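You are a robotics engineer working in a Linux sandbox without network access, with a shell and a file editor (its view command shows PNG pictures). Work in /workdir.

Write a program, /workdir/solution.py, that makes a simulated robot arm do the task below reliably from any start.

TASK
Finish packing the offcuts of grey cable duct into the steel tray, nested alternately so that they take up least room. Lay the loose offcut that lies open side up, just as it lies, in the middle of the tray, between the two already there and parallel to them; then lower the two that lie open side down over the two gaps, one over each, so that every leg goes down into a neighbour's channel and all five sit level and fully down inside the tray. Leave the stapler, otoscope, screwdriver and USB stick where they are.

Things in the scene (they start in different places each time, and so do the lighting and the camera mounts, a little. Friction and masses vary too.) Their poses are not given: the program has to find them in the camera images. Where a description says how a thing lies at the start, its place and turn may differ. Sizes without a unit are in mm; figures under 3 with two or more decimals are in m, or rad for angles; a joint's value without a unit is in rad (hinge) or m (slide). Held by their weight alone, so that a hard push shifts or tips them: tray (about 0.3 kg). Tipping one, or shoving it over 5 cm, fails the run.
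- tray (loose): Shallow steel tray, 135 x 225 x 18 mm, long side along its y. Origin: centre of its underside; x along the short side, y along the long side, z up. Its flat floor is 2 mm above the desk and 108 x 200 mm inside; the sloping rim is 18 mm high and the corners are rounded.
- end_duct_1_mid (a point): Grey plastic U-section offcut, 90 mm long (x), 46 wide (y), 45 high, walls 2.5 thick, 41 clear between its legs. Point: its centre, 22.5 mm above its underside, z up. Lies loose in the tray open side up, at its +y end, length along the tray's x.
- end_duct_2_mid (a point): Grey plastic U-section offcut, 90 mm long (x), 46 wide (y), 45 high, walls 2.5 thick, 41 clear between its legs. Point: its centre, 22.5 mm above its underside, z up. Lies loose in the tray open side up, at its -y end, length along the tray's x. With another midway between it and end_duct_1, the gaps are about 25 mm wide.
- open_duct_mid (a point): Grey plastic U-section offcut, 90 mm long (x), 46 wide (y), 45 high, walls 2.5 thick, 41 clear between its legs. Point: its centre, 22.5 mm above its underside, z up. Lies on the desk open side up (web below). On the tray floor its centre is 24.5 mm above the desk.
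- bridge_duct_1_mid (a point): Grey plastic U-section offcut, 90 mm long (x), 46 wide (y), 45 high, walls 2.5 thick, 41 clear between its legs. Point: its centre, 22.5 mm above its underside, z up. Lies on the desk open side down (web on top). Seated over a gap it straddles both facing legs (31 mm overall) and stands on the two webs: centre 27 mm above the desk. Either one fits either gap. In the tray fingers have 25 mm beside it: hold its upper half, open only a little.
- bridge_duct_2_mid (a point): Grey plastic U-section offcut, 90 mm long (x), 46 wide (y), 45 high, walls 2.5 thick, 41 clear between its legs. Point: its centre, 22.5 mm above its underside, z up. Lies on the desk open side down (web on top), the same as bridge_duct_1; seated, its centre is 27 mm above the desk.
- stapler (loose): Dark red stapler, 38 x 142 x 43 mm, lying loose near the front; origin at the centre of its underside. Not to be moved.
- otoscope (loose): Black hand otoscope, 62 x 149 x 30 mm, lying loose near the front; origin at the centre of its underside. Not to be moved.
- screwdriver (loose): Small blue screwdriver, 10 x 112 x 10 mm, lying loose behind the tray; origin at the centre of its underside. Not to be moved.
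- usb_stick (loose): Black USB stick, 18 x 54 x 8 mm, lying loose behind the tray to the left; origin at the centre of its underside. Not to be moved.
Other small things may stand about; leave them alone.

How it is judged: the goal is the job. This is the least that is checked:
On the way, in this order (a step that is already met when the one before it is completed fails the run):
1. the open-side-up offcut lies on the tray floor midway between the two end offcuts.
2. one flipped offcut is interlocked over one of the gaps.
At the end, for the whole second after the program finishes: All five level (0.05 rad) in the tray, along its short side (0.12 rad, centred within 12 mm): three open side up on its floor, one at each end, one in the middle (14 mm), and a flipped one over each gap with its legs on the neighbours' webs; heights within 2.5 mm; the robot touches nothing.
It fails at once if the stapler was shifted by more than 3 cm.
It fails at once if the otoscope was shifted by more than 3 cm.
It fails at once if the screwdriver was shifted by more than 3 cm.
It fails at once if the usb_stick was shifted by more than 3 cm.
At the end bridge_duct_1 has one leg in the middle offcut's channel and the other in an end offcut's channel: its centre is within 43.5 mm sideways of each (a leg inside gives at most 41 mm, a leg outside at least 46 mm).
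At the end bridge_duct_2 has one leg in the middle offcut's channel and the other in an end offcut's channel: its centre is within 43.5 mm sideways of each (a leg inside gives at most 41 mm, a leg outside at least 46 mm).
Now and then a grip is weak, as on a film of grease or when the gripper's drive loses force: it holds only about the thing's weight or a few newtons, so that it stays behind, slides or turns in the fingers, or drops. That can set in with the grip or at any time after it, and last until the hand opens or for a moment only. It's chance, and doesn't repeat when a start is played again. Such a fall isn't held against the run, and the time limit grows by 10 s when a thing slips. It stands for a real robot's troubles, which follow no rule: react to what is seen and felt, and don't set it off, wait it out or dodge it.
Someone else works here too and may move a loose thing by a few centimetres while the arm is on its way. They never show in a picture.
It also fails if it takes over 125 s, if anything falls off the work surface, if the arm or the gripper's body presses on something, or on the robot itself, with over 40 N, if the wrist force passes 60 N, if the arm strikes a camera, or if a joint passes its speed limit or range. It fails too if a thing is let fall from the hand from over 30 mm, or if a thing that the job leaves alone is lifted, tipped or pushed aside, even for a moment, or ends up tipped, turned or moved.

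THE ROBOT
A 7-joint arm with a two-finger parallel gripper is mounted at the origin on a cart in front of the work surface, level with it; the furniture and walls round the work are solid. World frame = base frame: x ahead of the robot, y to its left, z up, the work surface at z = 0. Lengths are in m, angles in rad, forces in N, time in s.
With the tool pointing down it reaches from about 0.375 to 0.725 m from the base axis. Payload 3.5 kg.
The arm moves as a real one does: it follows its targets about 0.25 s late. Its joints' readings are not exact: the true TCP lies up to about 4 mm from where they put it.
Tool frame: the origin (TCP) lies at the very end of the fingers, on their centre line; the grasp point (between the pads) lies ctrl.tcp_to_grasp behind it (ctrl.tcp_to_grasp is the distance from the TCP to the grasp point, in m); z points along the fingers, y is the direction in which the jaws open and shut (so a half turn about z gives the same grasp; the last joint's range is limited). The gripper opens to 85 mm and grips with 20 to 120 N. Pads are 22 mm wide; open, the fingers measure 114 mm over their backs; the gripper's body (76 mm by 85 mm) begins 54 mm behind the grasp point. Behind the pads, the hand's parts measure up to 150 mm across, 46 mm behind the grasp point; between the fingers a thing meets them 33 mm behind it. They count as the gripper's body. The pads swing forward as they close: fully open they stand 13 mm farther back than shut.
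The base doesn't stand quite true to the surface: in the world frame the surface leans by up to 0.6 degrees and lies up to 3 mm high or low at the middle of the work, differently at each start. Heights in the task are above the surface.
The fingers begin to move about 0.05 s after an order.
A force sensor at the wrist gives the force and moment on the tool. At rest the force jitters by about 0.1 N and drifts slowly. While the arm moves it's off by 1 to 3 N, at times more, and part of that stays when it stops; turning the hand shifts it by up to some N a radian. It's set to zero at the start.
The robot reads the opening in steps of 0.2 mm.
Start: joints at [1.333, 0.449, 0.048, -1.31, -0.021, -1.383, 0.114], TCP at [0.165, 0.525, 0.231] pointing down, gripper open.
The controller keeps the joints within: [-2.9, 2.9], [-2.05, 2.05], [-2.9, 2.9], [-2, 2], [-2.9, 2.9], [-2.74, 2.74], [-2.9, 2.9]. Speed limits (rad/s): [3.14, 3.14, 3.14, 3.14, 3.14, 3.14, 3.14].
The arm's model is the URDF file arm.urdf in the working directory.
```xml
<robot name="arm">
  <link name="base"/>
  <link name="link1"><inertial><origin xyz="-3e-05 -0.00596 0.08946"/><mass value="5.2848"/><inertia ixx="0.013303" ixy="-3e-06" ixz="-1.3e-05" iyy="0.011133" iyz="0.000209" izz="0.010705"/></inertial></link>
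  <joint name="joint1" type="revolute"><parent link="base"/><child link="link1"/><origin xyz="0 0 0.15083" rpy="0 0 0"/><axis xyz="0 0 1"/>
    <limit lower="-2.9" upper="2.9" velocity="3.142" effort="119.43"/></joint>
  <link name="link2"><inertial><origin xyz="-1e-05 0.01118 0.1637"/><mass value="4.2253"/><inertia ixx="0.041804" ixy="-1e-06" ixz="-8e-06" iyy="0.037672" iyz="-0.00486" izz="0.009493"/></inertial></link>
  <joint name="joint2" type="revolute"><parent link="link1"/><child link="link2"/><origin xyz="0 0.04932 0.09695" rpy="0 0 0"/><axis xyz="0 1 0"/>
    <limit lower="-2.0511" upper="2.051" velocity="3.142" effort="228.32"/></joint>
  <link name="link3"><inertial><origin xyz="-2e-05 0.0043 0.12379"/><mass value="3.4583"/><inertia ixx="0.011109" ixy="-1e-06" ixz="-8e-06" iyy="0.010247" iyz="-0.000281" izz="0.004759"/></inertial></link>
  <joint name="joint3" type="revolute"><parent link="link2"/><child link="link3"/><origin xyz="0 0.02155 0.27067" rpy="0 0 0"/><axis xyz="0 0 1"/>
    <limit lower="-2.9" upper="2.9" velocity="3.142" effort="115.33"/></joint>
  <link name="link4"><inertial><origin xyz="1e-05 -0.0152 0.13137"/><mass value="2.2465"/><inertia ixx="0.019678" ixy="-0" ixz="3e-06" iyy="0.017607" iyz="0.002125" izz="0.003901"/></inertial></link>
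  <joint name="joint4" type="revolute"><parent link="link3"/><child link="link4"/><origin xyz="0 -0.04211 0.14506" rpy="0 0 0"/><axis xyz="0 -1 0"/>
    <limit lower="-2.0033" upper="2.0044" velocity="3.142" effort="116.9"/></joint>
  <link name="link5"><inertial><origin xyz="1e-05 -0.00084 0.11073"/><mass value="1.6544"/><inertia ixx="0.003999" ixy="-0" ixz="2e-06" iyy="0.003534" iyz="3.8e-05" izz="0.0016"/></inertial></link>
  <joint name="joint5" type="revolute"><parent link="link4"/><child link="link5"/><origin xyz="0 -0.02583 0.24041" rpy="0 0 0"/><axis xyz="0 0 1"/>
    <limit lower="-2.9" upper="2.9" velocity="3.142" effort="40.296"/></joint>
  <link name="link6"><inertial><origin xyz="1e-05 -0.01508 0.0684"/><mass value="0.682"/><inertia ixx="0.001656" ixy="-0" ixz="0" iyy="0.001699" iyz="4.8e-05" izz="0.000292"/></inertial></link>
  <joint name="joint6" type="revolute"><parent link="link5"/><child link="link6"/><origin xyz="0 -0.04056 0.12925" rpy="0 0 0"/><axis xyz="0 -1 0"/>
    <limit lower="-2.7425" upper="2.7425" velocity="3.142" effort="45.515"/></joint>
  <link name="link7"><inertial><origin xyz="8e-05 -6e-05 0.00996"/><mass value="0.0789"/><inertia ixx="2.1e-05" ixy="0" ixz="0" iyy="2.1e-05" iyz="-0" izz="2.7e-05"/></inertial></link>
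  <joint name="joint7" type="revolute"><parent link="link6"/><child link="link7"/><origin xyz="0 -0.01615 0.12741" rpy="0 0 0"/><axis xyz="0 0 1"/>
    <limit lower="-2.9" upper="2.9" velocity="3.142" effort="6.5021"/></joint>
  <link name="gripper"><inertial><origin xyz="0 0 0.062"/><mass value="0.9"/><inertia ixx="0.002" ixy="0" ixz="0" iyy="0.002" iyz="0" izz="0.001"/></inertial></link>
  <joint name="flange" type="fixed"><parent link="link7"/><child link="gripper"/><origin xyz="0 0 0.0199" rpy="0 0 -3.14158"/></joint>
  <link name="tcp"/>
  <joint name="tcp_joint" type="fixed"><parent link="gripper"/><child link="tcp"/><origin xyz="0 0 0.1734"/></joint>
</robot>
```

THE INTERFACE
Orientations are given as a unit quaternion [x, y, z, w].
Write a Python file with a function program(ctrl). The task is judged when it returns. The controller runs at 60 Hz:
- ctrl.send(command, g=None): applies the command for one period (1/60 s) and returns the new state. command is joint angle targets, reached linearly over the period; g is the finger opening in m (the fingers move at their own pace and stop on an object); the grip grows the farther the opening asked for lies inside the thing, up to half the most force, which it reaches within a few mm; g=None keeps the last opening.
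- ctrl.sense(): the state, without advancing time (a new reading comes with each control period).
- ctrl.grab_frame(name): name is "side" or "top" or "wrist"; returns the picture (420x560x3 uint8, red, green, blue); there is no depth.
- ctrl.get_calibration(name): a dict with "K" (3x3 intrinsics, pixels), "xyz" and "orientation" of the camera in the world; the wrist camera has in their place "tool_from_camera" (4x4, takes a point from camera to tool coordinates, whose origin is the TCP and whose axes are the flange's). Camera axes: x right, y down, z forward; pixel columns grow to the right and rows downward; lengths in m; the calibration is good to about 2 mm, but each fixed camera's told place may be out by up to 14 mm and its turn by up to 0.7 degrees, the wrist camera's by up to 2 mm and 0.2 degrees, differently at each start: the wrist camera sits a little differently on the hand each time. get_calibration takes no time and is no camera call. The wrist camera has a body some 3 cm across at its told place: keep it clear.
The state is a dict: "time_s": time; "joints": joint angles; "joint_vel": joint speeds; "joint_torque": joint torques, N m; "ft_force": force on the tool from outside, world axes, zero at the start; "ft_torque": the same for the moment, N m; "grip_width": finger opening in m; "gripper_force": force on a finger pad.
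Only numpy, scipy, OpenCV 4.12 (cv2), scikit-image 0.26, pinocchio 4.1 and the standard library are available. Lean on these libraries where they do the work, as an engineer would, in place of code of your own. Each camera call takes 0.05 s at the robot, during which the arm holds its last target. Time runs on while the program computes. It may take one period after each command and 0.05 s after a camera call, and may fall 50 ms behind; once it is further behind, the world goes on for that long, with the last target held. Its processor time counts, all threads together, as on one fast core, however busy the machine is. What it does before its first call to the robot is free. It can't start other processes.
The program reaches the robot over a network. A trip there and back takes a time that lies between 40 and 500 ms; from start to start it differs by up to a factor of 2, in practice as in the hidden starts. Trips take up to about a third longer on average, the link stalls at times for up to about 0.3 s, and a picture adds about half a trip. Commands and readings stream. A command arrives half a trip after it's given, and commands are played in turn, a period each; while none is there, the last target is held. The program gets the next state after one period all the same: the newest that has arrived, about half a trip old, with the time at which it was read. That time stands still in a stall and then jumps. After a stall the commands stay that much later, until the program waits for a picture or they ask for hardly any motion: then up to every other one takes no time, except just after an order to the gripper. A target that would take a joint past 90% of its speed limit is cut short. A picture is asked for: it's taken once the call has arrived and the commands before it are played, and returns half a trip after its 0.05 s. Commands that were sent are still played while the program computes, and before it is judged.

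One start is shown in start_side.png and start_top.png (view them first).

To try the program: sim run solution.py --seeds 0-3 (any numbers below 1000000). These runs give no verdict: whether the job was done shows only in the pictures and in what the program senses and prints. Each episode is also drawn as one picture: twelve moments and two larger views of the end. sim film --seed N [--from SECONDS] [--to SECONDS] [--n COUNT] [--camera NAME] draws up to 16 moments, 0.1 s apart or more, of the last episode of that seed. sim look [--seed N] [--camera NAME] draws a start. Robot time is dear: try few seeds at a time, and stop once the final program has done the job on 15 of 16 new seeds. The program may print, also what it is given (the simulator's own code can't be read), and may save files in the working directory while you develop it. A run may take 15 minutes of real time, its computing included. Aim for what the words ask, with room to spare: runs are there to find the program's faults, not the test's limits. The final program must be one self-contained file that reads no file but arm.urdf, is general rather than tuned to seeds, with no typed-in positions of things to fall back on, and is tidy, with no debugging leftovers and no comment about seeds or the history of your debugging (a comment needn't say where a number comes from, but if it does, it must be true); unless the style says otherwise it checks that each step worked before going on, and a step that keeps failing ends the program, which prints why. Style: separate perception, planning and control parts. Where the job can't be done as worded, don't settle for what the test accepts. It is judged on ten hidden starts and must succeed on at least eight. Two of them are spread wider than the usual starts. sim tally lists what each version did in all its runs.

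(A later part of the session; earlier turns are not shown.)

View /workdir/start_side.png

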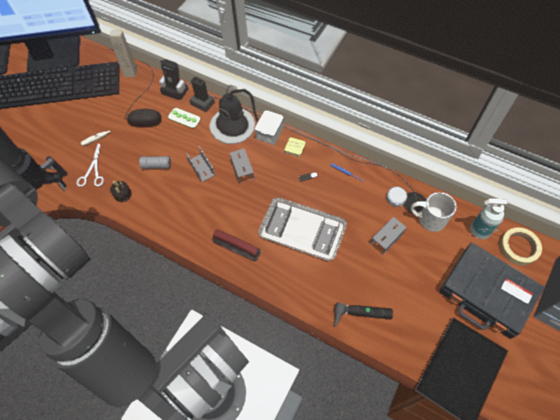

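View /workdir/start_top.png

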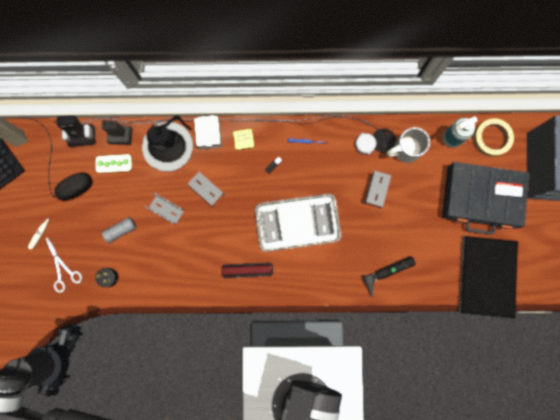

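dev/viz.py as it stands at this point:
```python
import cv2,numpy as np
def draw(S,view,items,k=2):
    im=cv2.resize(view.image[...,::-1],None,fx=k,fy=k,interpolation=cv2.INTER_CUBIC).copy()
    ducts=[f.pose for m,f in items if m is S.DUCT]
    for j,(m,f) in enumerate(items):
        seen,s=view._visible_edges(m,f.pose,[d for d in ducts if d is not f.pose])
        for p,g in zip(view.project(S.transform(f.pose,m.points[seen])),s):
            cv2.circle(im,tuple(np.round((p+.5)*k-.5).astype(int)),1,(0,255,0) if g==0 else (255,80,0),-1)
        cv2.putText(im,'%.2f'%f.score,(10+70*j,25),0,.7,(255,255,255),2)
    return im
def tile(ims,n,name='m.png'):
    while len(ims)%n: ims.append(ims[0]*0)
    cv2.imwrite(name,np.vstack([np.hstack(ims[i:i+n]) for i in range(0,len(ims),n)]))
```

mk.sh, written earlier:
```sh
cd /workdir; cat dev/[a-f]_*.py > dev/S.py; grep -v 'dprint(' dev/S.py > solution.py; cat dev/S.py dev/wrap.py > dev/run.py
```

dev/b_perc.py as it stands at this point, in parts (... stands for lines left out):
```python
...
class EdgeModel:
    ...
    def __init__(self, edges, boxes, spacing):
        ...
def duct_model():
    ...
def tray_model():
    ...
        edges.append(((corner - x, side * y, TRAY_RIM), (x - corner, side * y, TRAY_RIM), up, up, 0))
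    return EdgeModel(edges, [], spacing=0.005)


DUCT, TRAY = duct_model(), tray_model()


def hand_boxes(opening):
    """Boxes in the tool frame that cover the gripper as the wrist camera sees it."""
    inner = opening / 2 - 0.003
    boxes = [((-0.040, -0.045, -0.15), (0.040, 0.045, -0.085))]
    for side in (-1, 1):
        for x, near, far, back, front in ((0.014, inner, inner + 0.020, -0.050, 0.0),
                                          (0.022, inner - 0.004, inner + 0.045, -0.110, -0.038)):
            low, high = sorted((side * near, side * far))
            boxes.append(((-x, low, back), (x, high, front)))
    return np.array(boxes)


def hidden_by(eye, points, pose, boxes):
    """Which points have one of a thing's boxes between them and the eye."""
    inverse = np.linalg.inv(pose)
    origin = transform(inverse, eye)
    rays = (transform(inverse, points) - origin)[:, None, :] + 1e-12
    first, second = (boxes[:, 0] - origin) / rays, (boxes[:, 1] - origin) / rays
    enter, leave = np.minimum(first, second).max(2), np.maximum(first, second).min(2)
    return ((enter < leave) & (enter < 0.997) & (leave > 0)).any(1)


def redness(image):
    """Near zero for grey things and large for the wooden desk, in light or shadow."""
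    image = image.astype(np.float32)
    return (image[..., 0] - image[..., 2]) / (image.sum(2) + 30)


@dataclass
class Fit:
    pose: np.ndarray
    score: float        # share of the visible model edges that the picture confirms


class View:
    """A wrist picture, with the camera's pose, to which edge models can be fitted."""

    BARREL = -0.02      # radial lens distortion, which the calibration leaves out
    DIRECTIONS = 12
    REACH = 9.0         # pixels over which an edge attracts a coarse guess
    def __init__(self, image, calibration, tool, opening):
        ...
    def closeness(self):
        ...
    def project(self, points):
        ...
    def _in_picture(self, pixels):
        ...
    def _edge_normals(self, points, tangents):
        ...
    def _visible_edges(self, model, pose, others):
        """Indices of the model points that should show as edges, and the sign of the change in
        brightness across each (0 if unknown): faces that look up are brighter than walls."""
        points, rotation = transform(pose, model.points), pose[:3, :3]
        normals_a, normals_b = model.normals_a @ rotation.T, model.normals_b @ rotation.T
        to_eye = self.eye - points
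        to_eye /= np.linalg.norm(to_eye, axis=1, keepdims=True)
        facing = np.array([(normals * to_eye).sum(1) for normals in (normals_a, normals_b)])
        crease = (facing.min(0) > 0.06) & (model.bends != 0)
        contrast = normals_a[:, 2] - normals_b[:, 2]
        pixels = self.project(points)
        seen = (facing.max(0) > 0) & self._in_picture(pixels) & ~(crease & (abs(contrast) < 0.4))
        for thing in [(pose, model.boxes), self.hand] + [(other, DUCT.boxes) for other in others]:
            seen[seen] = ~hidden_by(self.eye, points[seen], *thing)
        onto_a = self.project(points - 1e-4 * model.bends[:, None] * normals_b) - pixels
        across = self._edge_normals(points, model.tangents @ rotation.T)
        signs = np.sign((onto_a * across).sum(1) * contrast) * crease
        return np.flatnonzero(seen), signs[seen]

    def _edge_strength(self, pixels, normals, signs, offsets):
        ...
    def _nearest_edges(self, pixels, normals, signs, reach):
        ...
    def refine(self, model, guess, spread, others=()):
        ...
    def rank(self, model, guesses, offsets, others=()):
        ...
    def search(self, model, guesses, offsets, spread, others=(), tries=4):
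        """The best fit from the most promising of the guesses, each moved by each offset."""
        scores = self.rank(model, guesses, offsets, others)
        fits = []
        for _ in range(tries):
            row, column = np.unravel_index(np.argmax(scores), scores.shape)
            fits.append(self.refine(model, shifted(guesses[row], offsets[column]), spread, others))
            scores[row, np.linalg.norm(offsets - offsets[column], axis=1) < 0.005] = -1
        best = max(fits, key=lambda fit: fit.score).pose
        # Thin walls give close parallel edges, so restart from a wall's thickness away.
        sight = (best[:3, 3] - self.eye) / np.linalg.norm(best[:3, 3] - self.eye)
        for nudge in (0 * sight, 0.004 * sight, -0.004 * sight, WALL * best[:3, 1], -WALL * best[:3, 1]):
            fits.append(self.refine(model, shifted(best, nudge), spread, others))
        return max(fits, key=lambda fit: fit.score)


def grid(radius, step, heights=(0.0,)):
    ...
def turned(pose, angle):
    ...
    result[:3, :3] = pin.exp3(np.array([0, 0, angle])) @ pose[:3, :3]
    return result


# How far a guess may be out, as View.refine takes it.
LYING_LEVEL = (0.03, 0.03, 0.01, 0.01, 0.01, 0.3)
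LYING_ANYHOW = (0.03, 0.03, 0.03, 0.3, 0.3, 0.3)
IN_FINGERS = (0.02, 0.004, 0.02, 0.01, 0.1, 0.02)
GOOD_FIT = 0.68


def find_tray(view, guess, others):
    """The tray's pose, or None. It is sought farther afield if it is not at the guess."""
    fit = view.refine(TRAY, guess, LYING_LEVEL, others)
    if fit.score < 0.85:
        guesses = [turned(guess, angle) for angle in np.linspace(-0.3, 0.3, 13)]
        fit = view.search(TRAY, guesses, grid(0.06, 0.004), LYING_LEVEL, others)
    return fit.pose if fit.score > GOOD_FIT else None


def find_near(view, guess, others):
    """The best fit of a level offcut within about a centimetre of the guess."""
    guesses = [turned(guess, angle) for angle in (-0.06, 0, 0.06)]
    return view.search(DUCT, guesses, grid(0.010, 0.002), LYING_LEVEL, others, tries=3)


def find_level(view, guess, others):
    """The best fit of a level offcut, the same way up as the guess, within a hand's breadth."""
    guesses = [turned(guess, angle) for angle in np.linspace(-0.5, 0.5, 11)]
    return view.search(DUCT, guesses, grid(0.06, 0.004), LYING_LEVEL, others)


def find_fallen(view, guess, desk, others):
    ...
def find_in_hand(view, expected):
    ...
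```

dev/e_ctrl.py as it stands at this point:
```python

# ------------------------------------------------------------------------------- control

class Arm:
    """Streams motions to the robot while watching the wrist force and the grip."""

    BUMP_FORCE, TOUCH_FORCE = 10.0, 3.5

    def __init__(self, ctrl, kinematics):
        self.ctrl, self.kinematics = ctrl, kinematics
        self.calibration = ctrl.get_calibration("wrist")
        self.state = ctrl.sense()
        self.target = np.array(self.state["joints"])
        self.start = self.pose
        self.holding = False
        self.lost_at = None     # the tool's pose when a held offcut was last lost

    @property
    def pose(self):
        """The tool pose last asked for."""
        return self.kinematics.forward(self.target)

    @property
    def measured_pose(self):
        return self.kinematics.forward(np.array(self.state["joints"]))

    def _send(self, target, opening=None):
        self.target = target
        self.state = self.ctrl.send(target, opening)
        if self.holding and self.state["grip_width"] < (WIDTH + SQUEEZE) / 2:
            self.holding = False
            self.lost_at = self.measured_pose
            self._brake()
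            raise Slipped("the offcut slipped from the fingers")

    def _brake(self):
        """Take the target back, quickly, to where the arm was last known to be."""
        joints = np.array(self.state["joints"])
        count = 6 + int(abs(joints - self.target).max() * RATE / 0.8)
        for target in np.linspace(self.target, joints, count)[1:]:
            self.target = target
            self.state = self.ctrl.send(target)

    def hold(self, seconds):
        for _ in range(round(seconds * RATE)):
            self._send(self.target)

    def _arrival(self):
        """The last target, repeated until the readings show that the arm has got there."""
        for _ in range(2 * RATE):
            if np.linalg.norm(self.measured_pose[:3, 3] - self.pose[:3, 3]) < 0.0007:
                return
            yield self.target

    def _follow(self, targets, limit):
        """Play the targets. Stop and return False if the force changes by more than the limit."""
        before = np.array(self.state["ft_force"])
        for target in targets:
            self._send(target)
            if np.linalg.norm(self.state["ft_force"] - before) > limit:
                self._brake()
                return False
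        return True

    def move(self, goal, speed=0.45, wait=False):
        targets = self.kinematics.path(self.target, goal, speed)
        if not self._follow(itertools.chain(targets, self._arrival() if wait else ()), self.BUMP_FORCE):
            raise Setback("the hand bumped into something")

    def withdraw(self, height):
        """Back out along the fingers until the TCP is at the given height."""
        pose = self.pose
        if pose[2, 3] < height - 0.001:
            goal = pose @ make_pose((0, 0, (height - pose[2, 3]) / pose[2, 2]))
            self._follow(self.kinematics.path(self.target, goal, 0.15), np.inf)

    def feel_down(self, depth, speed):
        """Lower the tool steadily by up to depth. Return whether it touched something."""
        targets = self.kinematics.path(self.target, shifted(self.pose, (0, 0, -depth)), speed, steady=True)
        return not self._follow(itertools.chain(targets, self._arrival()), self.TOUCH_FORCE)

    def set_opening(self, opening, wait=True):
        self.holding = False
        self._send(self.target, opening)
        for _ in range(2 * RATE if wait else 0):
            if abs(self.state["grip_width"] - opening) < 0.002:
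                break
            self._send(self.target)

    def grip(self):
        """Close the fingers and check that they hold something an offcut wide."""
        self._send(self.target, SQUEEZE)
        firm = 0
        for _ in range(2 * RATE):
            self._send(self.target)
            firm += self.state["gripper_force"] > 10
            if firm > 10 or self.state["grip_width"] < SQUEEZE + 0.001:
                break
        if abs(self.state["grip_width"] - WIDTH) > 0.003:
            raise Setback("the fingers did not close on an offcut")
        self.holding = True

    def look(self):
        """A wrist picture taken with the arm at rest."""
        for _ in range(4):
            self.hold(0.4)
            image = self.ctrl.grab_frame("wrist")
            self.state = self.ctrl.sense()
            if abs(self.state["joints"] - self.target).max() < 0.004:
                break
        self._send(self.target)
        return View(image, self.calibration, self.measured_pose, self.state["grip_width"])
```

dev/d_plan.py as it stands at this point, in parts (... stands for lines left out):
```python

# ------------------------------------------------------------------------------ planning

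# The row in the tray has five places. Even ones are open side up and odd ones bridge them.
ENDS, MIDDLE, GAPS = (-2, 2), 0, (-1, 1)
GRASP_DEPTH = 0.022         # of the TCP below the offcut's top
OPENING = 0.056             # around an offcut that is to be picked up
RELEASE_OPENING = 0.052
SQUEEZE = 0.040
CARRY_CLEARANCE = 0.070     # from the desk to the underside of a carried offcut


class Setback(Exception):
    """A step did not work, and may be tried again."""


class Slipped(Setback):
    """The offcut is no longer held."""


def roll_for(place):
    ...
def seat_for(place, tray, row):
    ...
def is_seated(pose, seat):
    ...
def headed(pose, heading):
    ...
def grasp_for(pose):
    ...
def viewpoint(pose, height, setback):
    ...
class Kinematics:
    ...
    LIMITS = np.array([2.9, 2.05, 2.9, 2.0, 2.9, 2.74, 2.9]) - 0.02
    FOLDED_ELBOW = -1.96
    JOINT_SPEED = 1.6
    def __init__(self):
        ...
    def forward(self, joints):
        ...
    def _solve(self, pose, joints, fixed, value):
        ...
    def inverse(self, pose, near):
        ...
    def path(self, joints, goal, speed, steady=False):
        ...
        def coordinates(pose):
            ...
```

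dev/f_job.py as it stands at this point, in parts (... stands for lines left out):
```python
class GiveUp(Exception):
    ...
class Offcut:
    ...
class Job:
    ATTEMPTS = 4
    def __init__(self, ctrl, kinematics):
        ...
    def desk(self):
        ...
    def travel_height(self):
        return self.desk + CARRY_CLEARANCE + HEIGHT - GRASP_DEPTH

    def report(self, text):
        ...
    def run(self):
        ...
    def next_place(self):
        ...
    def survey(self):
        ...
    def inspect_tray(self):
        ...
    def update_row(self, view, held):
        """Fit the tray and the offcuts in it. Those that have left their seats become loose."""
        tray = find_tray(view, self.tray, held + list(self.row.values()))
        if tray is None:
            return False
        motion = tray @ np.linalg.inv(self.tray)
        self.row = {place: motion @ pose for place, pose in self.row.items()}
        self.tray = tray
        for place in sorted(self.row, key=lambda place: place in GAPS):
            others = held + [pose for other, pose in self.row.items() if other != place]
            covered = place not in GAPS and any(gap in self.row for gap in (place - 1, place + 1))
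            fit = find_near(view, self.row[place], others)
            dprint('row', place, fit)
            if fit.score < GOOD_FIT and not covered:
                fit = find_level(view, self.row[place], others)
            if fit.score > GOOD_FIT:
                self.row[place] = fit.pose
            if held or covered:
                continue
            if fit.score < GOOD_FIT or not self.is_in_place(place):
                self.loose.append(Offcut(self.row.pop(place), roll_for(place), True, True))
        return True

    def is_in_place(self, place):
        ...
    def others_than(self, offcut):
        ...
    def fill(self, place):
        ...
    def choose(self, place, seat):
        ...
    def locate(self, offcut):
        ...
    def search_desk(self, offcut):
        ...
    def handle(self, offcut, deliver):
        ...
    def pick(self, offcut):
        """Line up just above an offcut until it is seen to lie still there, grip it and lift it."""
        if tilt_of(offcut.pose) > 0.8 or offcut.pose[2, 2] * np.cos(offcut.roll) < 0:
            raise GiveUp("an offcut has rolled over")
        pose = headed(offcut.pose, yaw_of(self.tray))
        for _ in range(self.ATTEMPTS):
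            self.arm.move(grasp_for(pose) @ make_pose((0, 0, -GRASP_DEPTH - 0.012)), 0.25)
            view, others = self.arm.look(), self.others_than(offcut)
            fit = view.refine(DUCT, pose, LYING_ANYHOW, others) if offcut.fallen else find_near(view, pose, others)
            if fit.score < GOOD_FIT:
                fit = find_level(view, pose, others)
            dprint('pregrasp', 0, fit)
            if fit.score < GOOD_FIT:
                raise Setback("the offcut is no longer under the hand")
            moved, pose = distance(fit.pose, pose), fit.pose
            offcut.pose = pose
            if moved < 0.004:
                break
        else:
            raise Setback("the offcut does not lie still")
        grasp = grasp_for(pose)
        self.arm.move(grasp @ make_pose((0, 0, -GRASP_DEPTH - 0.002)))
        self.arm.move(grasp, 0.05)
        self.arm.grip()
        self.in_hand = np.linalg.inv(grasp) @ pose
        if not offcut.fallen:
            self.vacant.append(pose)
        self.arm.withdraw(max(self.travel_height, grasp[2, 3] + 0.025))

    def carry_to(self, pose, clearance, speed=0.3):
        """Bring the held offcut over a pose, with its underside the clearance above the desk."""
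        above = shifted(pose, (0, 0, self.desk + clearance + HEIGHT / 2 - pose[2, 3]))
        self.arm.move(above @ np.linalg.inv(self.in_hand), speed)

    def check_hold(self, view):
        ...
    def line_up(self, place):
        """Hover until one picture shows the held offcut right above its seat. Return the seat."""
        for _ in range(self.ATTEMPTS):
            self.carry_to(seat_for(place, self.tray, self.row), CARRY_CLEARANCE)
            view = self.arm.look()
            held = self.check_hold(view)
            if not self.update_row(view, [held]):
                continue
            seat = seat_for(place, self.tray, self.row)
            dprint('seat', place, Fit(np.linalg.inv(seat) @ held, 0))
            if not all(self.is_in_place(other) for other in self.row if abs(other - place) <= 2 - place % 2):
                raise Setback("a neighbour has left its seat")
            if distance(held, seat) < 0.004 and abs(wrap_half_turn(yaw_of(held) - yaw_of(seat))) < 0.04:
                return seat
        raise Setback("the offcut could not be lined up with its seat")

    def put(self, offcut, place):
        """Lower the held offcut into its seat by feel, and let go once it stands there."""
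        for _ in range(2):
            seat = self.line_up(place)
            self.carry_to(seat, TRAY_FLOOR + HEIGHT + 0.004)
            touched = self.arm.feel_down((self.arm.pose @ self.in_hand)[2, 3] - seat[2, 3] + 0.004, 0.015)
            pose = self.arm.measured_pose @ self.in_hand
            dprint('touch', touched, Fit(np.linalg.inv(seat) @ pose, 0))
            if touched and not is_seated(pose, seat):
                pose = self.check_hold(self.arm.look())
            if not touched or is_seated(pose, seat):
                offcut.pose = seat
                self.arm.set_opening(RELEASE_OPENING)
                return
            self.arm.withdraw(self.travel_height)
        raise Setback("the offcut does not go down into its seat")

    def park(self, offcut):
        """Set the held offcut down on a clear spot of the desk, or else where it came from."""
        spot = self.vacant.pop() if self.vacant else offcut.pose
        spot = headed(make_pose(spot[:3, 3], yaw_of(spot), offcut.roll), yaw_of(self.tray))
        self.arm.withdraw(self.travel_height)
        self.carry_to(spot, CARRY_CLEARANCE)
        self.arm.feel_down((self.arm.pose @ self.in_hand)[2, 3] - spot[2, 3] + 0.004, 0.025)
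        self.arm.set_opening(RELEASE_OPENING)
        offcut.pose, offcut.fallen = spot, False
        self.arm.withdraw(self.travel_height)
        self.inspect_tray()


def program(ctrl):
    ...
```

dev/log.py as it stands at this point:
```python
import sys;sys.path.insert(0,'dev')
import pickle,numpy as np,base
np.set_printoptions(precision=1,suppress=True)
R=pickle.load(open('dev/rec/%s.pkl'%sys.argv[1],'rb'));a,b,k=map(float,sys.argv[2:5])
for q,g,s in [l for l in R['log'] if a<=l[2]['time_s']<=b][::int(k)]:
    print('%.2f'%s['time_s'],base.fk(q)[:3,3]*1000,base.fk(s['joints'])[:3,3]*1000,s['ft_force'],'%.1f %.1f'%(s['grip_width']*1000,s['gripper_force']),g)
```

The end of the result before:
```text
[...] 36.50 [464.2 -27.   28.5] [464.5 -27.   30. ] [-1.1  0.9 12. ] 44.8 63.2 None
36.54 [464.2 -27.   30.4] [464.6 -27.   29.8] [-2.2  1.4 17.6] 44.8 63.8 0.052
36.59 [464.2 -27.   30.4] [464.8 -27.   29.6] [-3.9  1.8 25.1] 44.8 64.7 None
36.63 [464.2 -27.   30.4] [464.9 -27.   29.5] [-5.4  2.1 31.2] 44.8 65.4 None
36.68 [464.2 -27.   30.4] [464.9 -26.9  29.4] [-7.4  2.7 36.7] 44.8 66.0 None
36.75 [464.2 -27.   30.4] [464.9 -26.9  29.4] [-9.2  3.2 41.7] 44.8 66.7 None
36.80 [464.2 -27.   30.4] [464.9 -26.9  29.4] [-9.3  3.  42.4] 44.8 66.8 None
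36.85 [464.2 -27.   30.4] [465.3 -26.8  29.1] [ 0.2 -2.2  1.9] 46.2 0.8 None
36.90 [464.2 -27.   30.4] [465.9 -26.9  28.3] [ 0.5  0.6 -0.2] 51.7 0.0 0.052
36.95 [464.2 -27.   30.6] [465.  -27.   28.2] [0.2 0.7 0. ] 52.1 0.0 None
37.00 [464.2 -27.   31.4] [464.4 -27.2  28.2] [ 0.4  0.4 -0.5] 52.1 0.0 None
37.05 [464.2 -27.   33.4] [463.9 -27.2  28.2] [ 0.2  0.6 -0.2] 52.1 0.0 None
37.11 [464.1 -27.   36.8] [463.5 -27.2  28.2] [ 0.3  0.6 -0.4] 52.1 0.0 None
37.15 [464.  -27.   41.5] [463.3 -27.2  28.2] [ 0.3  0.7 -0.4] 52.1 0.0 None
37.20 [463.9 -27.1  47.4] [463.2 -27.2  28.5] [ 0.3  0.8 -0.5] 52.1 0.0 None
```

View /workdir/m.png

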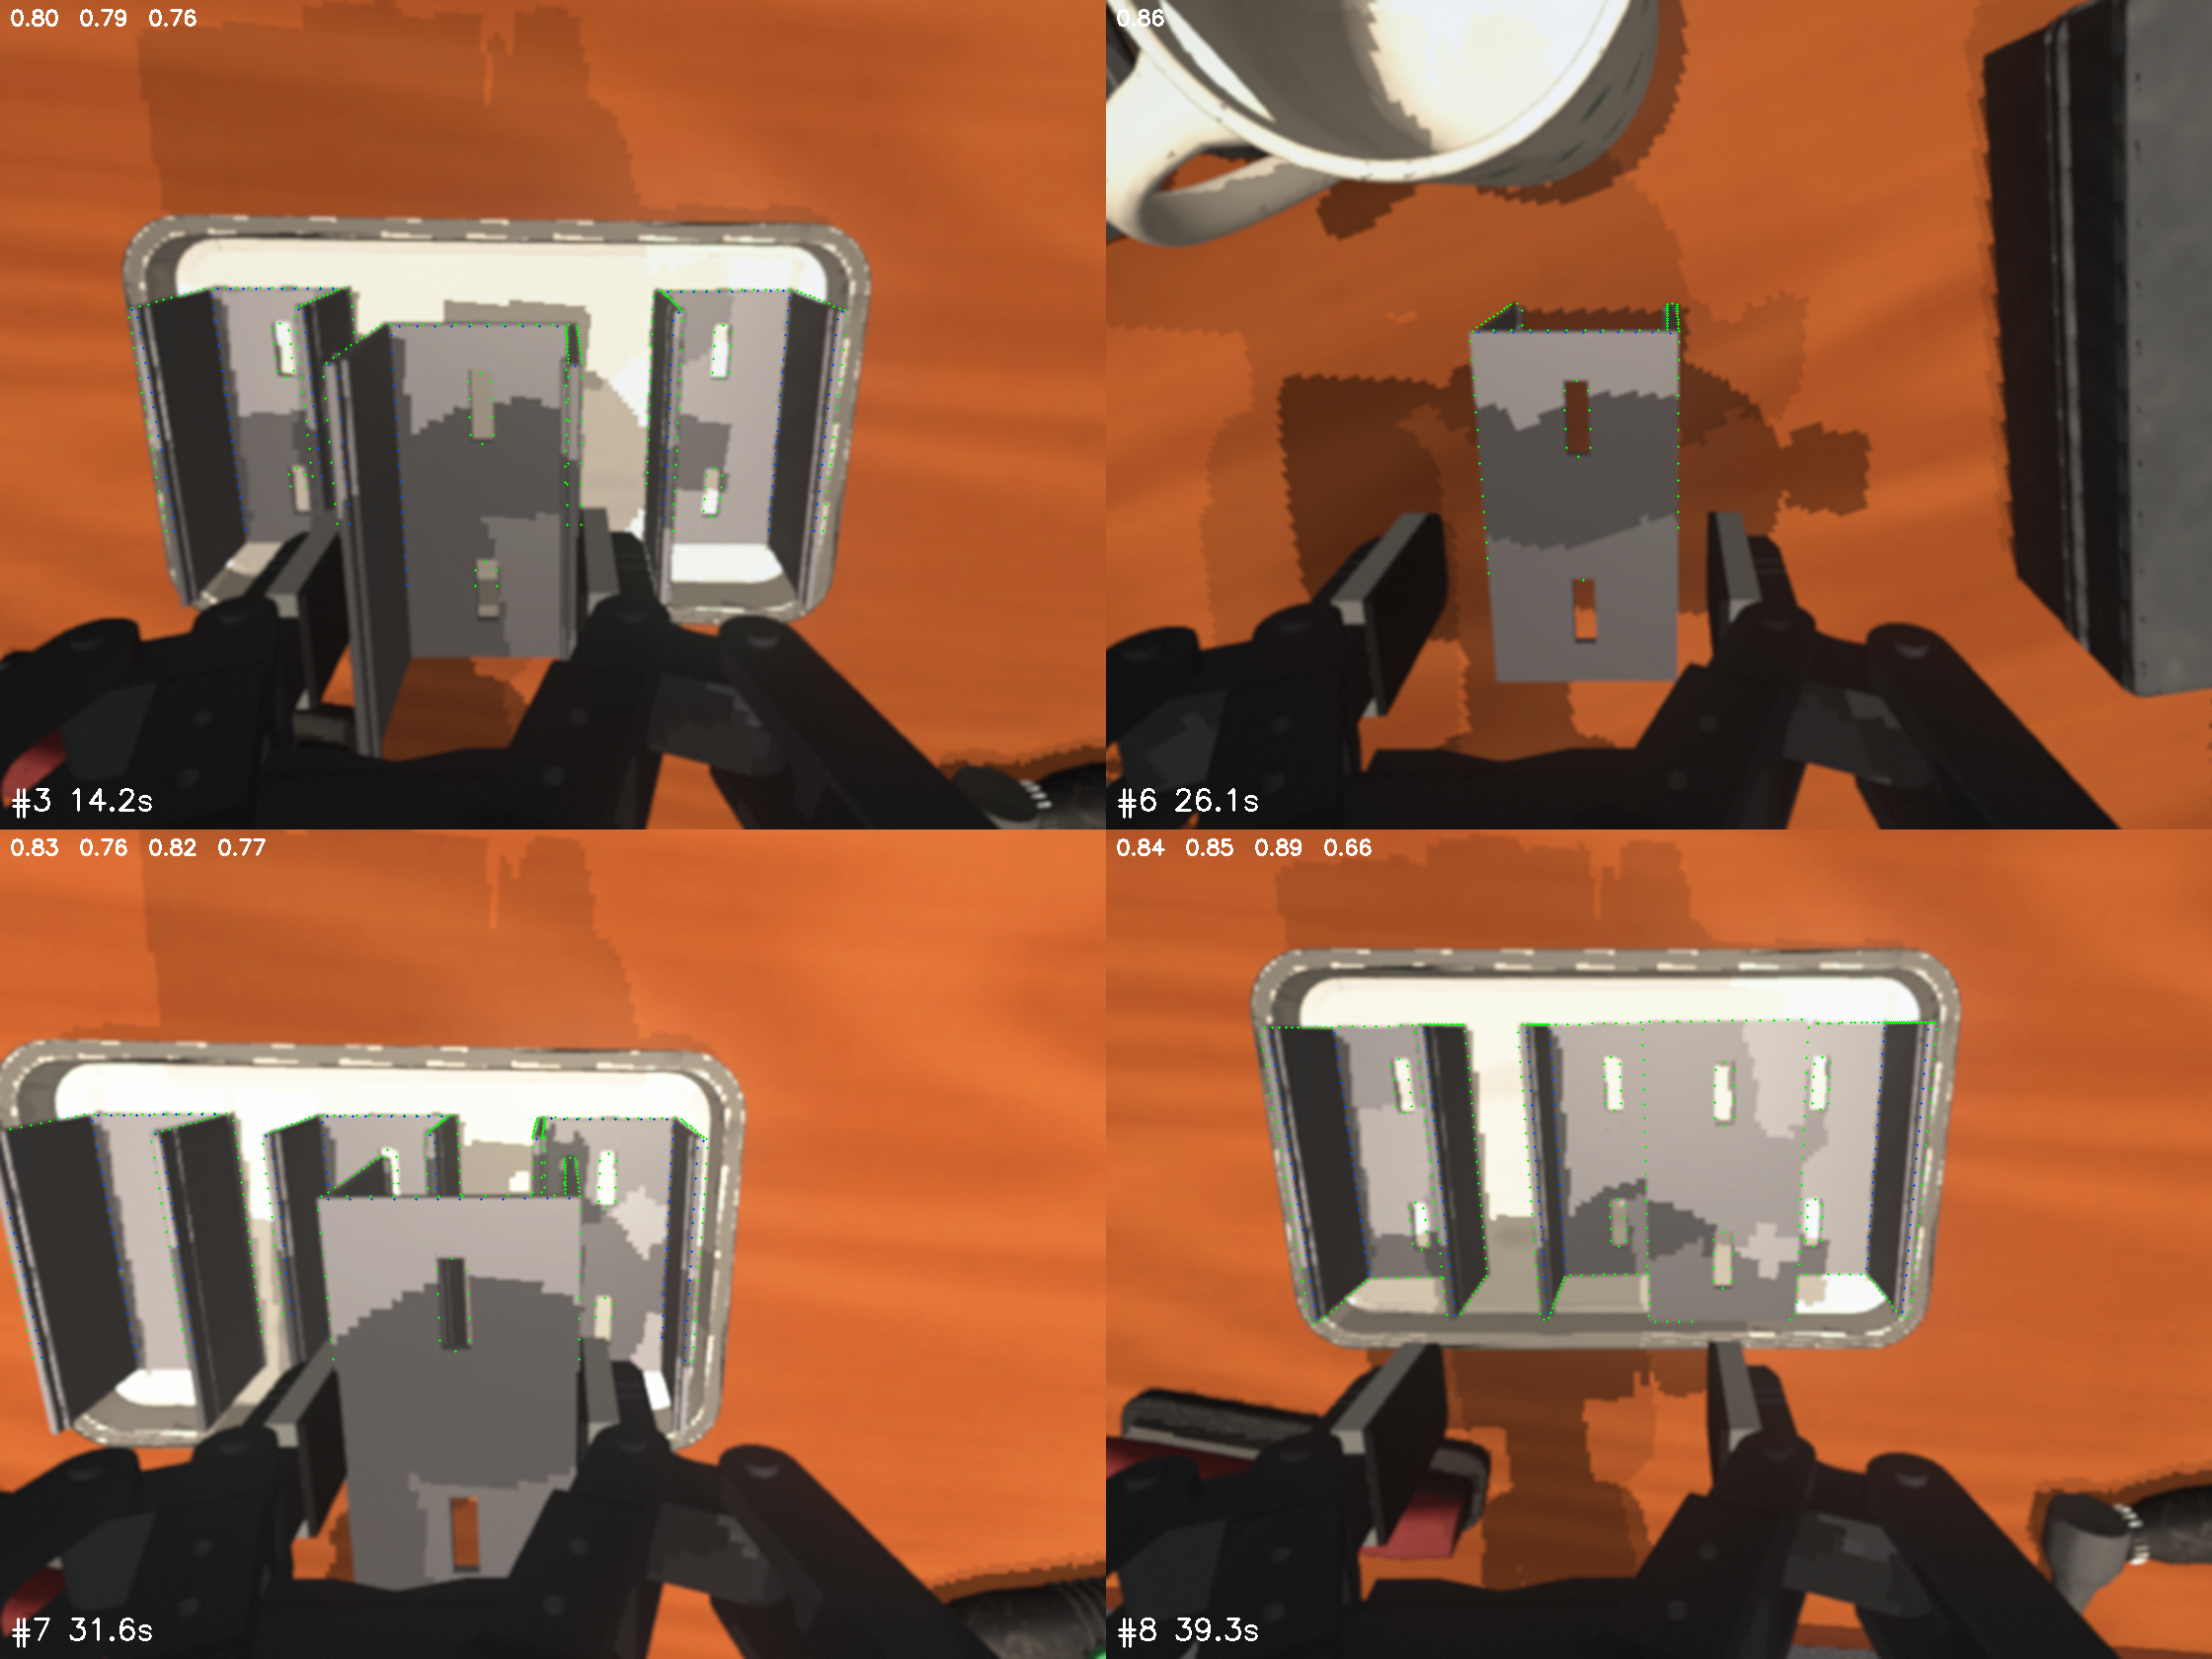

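```bash
cd /workdir; python - <<'E'
s=open('dev/b_perc.py').read()
a=s.index("def hand_boxes");b=s.index("def redness")
s=s[:a]+'''def hand_boxes(opening):
    """Boxes in the tool frame that cover the gripper as the wrist camera sees it."""
    pad = opening / 2 - 0.0005
    boxes = [((-0.030, -0.045, -0.150), (0.030, 0.045, -0.085))]
    for side in (-1, 1):
        for x, near, far, back, front in ((0.012, pad, pad + 0.016, -0.045, -0.002),
                                          (0.020, pad + 0.004, pad + 0.040, -0.110, -0.044),
                                          (0.020, pad / 2 + 0.003, pad + 0.010, -0.110, -0.060)):
            low, high = sorted((side * near, side * far))
            boxes.append(((-x, low, back), (x, high, front)))
    return np.array(boxes)


def cast_rays(eye, points, things):
    """Follow the ray from the eye through each point past things, given as (pose, boxes).
    Return whether the point is hidden, and the normal of the next face behind it (0 if none)."""
    poses = np.array([pose for pose, boxes in things for _ in boxes])
    boxes = np.concatenate([boxes for _, boxes in things])
    rotations = poses[:, :3, :3]
    origins = np.einsum("bji,bj->ib", rotations, eye - poses[:, :3, 3])[..., None]
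    rays = rotations.transpose(2, 0, 1) @ (points - eye).T + 1e-12
    first, second = ((boxes[:, i].T[..., None] - origins) / rays for i in (0, 1))
    entries = np.minimum(first, second)
    enter, leave = entries.max(0), np.maximum(first, second).min(0)
    enter[(enter > leave) | (leave < 0)] = np.inf
    behind = np.where(enter > 1.003, enter, np.inf)
    box, ray = behind.argmin(0), np.arange(len(points))
    axis = entries[:, box, ray].argmax(0)
    facing = -np.sign(rays[axis, box, ray]) * np.isfinite(behind[box, ray])
    return (enter < 0.997).any(0), rotations[box, :, axis] * facing[:, None]


'''+s[b:]
a=s.index("        for thing in [(pose");b=s.index("        onto_a =")
s=s[:a]+'''        things = [(pose, model.boxes), self.hand] + [(other, DUCT.boxes) for other in others]
        hidden, backdrop = cast_rays(self.eye, points[seen], things)
        front = np.where((facing[0] > facing[1])[:, None], normals_a, normals_b)[seen]
        blends_in = ((front * backdrop).sum(1) > 0.95) & ~crease[seen] & (model is DUCT)
        seen[seen] = ~hidden & ~blends_in
'''+s[b:]
s=s.replace('''(0 if unknown): faces that look up are brighter than walls."""''','''(0 if unknown). Faces that look up are brighter than walls,
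        and an edge does not show against an offcut's face that looks the same way."""''')
s=s.replace("IN_FINGERS =","AT_KNOWN_HEIGHT = (0.03, 0.03, 0.0003, 0.003, 0.003, 0.3)\nIN_FINGERS =")
s=s.replace("def find_tray(view, guess, others):","def find_tray(view, guess, spread, others):").replace("view.refine(TRAY, guess, LYING_LEVEL,","view.refine(TRAY, guess, spread,").replace("grid(0.06, 0.004), LYING_LEVEL, others)\n    return fit.pose","grid(0.06, 0.004), spread, others)\n    return fit.pose")
s=s.replace("def find_near(view, guess, others)","def find_near(view, guess, spread, others)").replace("grid(0.010, 0.002), LYING_LEVEL","grid(0.010, 0.002), spread")
s=s.replace('''        for nudge in (0 * sight, 0.004 * sight, -0.004 * sight, WALL * best[:3, 1], -WALL * best[:3, 1]):
''','''        sight *= min(0.004, spread[2])
        for nudge in (0 * sight, sight, -sight, WALL * best[:3, 1], -WALL * best[:3, 1]):
''')
open('dev/b_perc.py','w').write(s)

s=open('dev/e_ctrl.py').read()
a=s.index("    def feel_down");b=s.index("    def set_opening")
s=s[:a]+'''    def feel_forward(self, *legs):
        """Advance the tool steadily by each leg (offset, speed). Return whether it touched something."""
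        paths = [[self.target]]
        for offset, speed in legs:
            goal = shifted(self.kinematics.forward(paths[-1][-1]), offset)
            paths.append(self.kinematics.path(paths[-1][-1], goal, speed, steady=True))
        return not self._follow(itertools.chain(*paths, self._arrival()), self.TOUCH_FORCE)

'''+s[b:]
s=s.replace("    def move(self, goal, speed=0.45, wait=False):\n",'''    def move(self, goal, speed=0.45, wait=False):
        """Move the tool to the goal and, if asked, wait until it is seen to be there."""
''')
open('dev/e_ctrl.py','w').write(s)

s=open('dev/d_plan.py').read()
s=s.replace("CARRY_CLEARANCE =","""PAD_RETREAT = 0.005         # of the fingertips behind the TCP at that opening
CARRY_CLEARANCE =""").replace("""RELEASE_OPENING = 0.052
SQUEEZE = 0.040
PAD_RETREAT = 0.005         # of the fingertips behind the TCP at that opening
""","""PAD_RETREAT = 0.005         # of the fingertips behind the TCP at that opening
RELEASE_OPENING = 0.052
SQUEEZE = 0.040
""").replace("underside of a carried offcut\n","""underside of a carried offcut
# The arm is stiff and its readings come late, so it goes slowly wherever it may touch.
FEEL_SPEED, LANDING_SPEED = 0.007, 0.003
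DOWN = np.array([0.0, 0.0, -1.0])
""")
open('dev/d_plan.py','w').write(s)

s=open('dev/f_job.py').read()
s=s.replace("        tray = find_tray(view, self.tray, held","        spread = AT_KNOWN_HEIGHT if held else LYING_LEVEL\n        tray = find_tray(view, self.tray, spread, held")
s=s.replace("find_near(view, self.row[place], others)","find_near(view, self.row[place], spread, others)")
s=s.replace("fit = view.refine(DUCT, pose, LYING_ANYHOW, others) if offcut.fallen else find_near(view, pose, others)","fit = find_near(view, pose, LYING_ANYHOW if offcut.fallen else LYING_LEVEL, others)")
s=s.replace("-GRASP_DEPTH - 0.012","-GRASP_DEPTH - 0.006")
s=s.replace('''        self.arm.move(grasp @ make_pose((0, 0, -GRASP_DEPTH - 0.002)))
        self.arm.move(grasp, 0.05)
''','''        self.arm.move(grasp @ make_pose((0, 0, PAD_RETREAT - GRASP_DEPTH - 0.003)))
        if self.arm.feel_forward((0.007 * grasp[:3, 2], FEEL_SPEED)):
            raise Setback("a finger landed on something")
        self.arm.move(grasp, 0.04, wait=True)
''')
s=s.replace('''            self.carry_to(seat, TRAY_FLOOR + HEIGHT + 0.004)
            touched = self.arm.feel_down((self.arm.pose @ self.in_hand)[2, 3] - seat[2, 3] + 0.004, 0.015)
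''','''            touched = self.lower(seat, HEIGHT + 0.001 if place in GAPS else GRASP_DEPTH)
''')
s=s.replace('''        self.arm.feel_down((self.arm.pose @ self.in_hand)[2, 3] - spot[2, 3] + 0.004, 0.025)
''','''        self.lower(spot, GRASP_DEPTH)
''')
s=s.replace('''    def put(self''','''    def lower(self, pose, approach):
        """Lower the held offcut to a pose, feeling its way from the approach height above it.
        Return whether it touched anything."""
        self.arm.move(shifted(pose, -approach * DOWN) @ np.linalg.inv(self.in_hand), 0.1)
        return self.arm.feel_forward(((approach - 0.001) * DOWN, FEEL_SPEED), (0.005 * DOWN, LANDING_SPEED))

    def put(self''')
s=s.replace("def carry_to(self, pose, clearance, speed=0.3)","def carry_to(self, pose)").replace("with its underside the clearance above the desk","clear of everything on the desk").replace("self.desk + clearance +","self.desk + CARRY_CLEARANCE +").replace("self.in_hand), speed)","self.in_hand), 0.3)").replace(", CARRY_CLEARANCE)",")")
open('dev/f_job.py','w').write(s)
E
sh dev/mk.sh; cat > dev/refit.py <<'E'
import sys;sys.path.insert(0,'dev')
import viz,pickle,numpy as np,S,cv2,time
from S import *
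np.set_printoptions(precision=3,suppress=True)
R=pickle.load(open('dev/rec/%s.pkl'%sys.argv[1],'rb'));ims=[]
for i in map(int,sys.argv[2:]):
    v=View(*R['views'][i][:4]);P=[(tag,v.tool@p if tag=='hand' else p) for j,tag,n,p,s in R['fits'] if j==i and tag in('row','locate','pregrasp','hand')];it=[]
    for tag,p in P:
        t=time.time()
        f=find_in_hand(v,np.linalg.inv(v.tool)@p) if tag=='hand' else find_near(v,p,LYING_LEVEL,[o for _,o in P if o is not p])
        q=np.linalg.inv(v.tool)@f.pose if tag=='hand' else f.pose
        print(i,tag,q[:3,3]*1000,pin.rpy.matrixToRpy(q[:3,:3].copy()),round(f.score,2),round(time.time()-t,2));it.append((DUCT,f))
    im=viz.draw(S,v,it)
    uv=np.indices((1120//4,840//4)).reshape(2,-1).T*2.
    pts=v.eye+np.c_[uv,np.ones(len(uv))]@np.linalg.inv(v.projection[:,:3]).T*.3
    h=cast_rays(v.eye,pts,[v.hand])[0]
    for u in uv[h]: im[int(u[1]*2),int(u[0]*2)]=(0,255,255)
    ims.append(im)
viz.tile(ims,2)
E
python dev/refit.py 34380 3 6 7 8
```

View /workdir/m.png

```text
3 hand [-0.479 -0.024  4.162] [ 3.141 -0.006  0.007] 0.78 0.23
3 row [466.065 -63.949  25.007] [-0.003  0.001  0.087] 0.83 0.07
3 row [454.849  79.368  26.612] [0.009 0.001 0.085] 0.8 0.06
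6 pregrasp [ 578.128 -282.382   22.039] [ 3.137  0.008 -0.349] 0.89 0.1
7 hand [-0.702  0.103  2.012] [-0.002 -0.017 -0.005] 0.84 0.14
7 row [466.136 -63.21   25.228] [0.004 0.    0.084] 0.78 0.09
7 row [455.472  80.027  27.373] [0.015 0.001 0.083] 0.84 0.09
7 row [460.622   8.657  23.582] [0.001 0.002 0.087] 0.78 0.08
8 row [465.064 -63.947  24.399] [-0.001  0.003  0.08 ] 0.84 0.13
8 row [454.228  80.546  25.602] [0.012 0.004 0.084] 0.88 0.1
8 row [459.983   8.057  24.319] [0.003 0.004 0.088] 0.88 0.08
8 row [463.126 -26.885  27.734] [-3.142  0.001  0.083] 0.86 0.07
```

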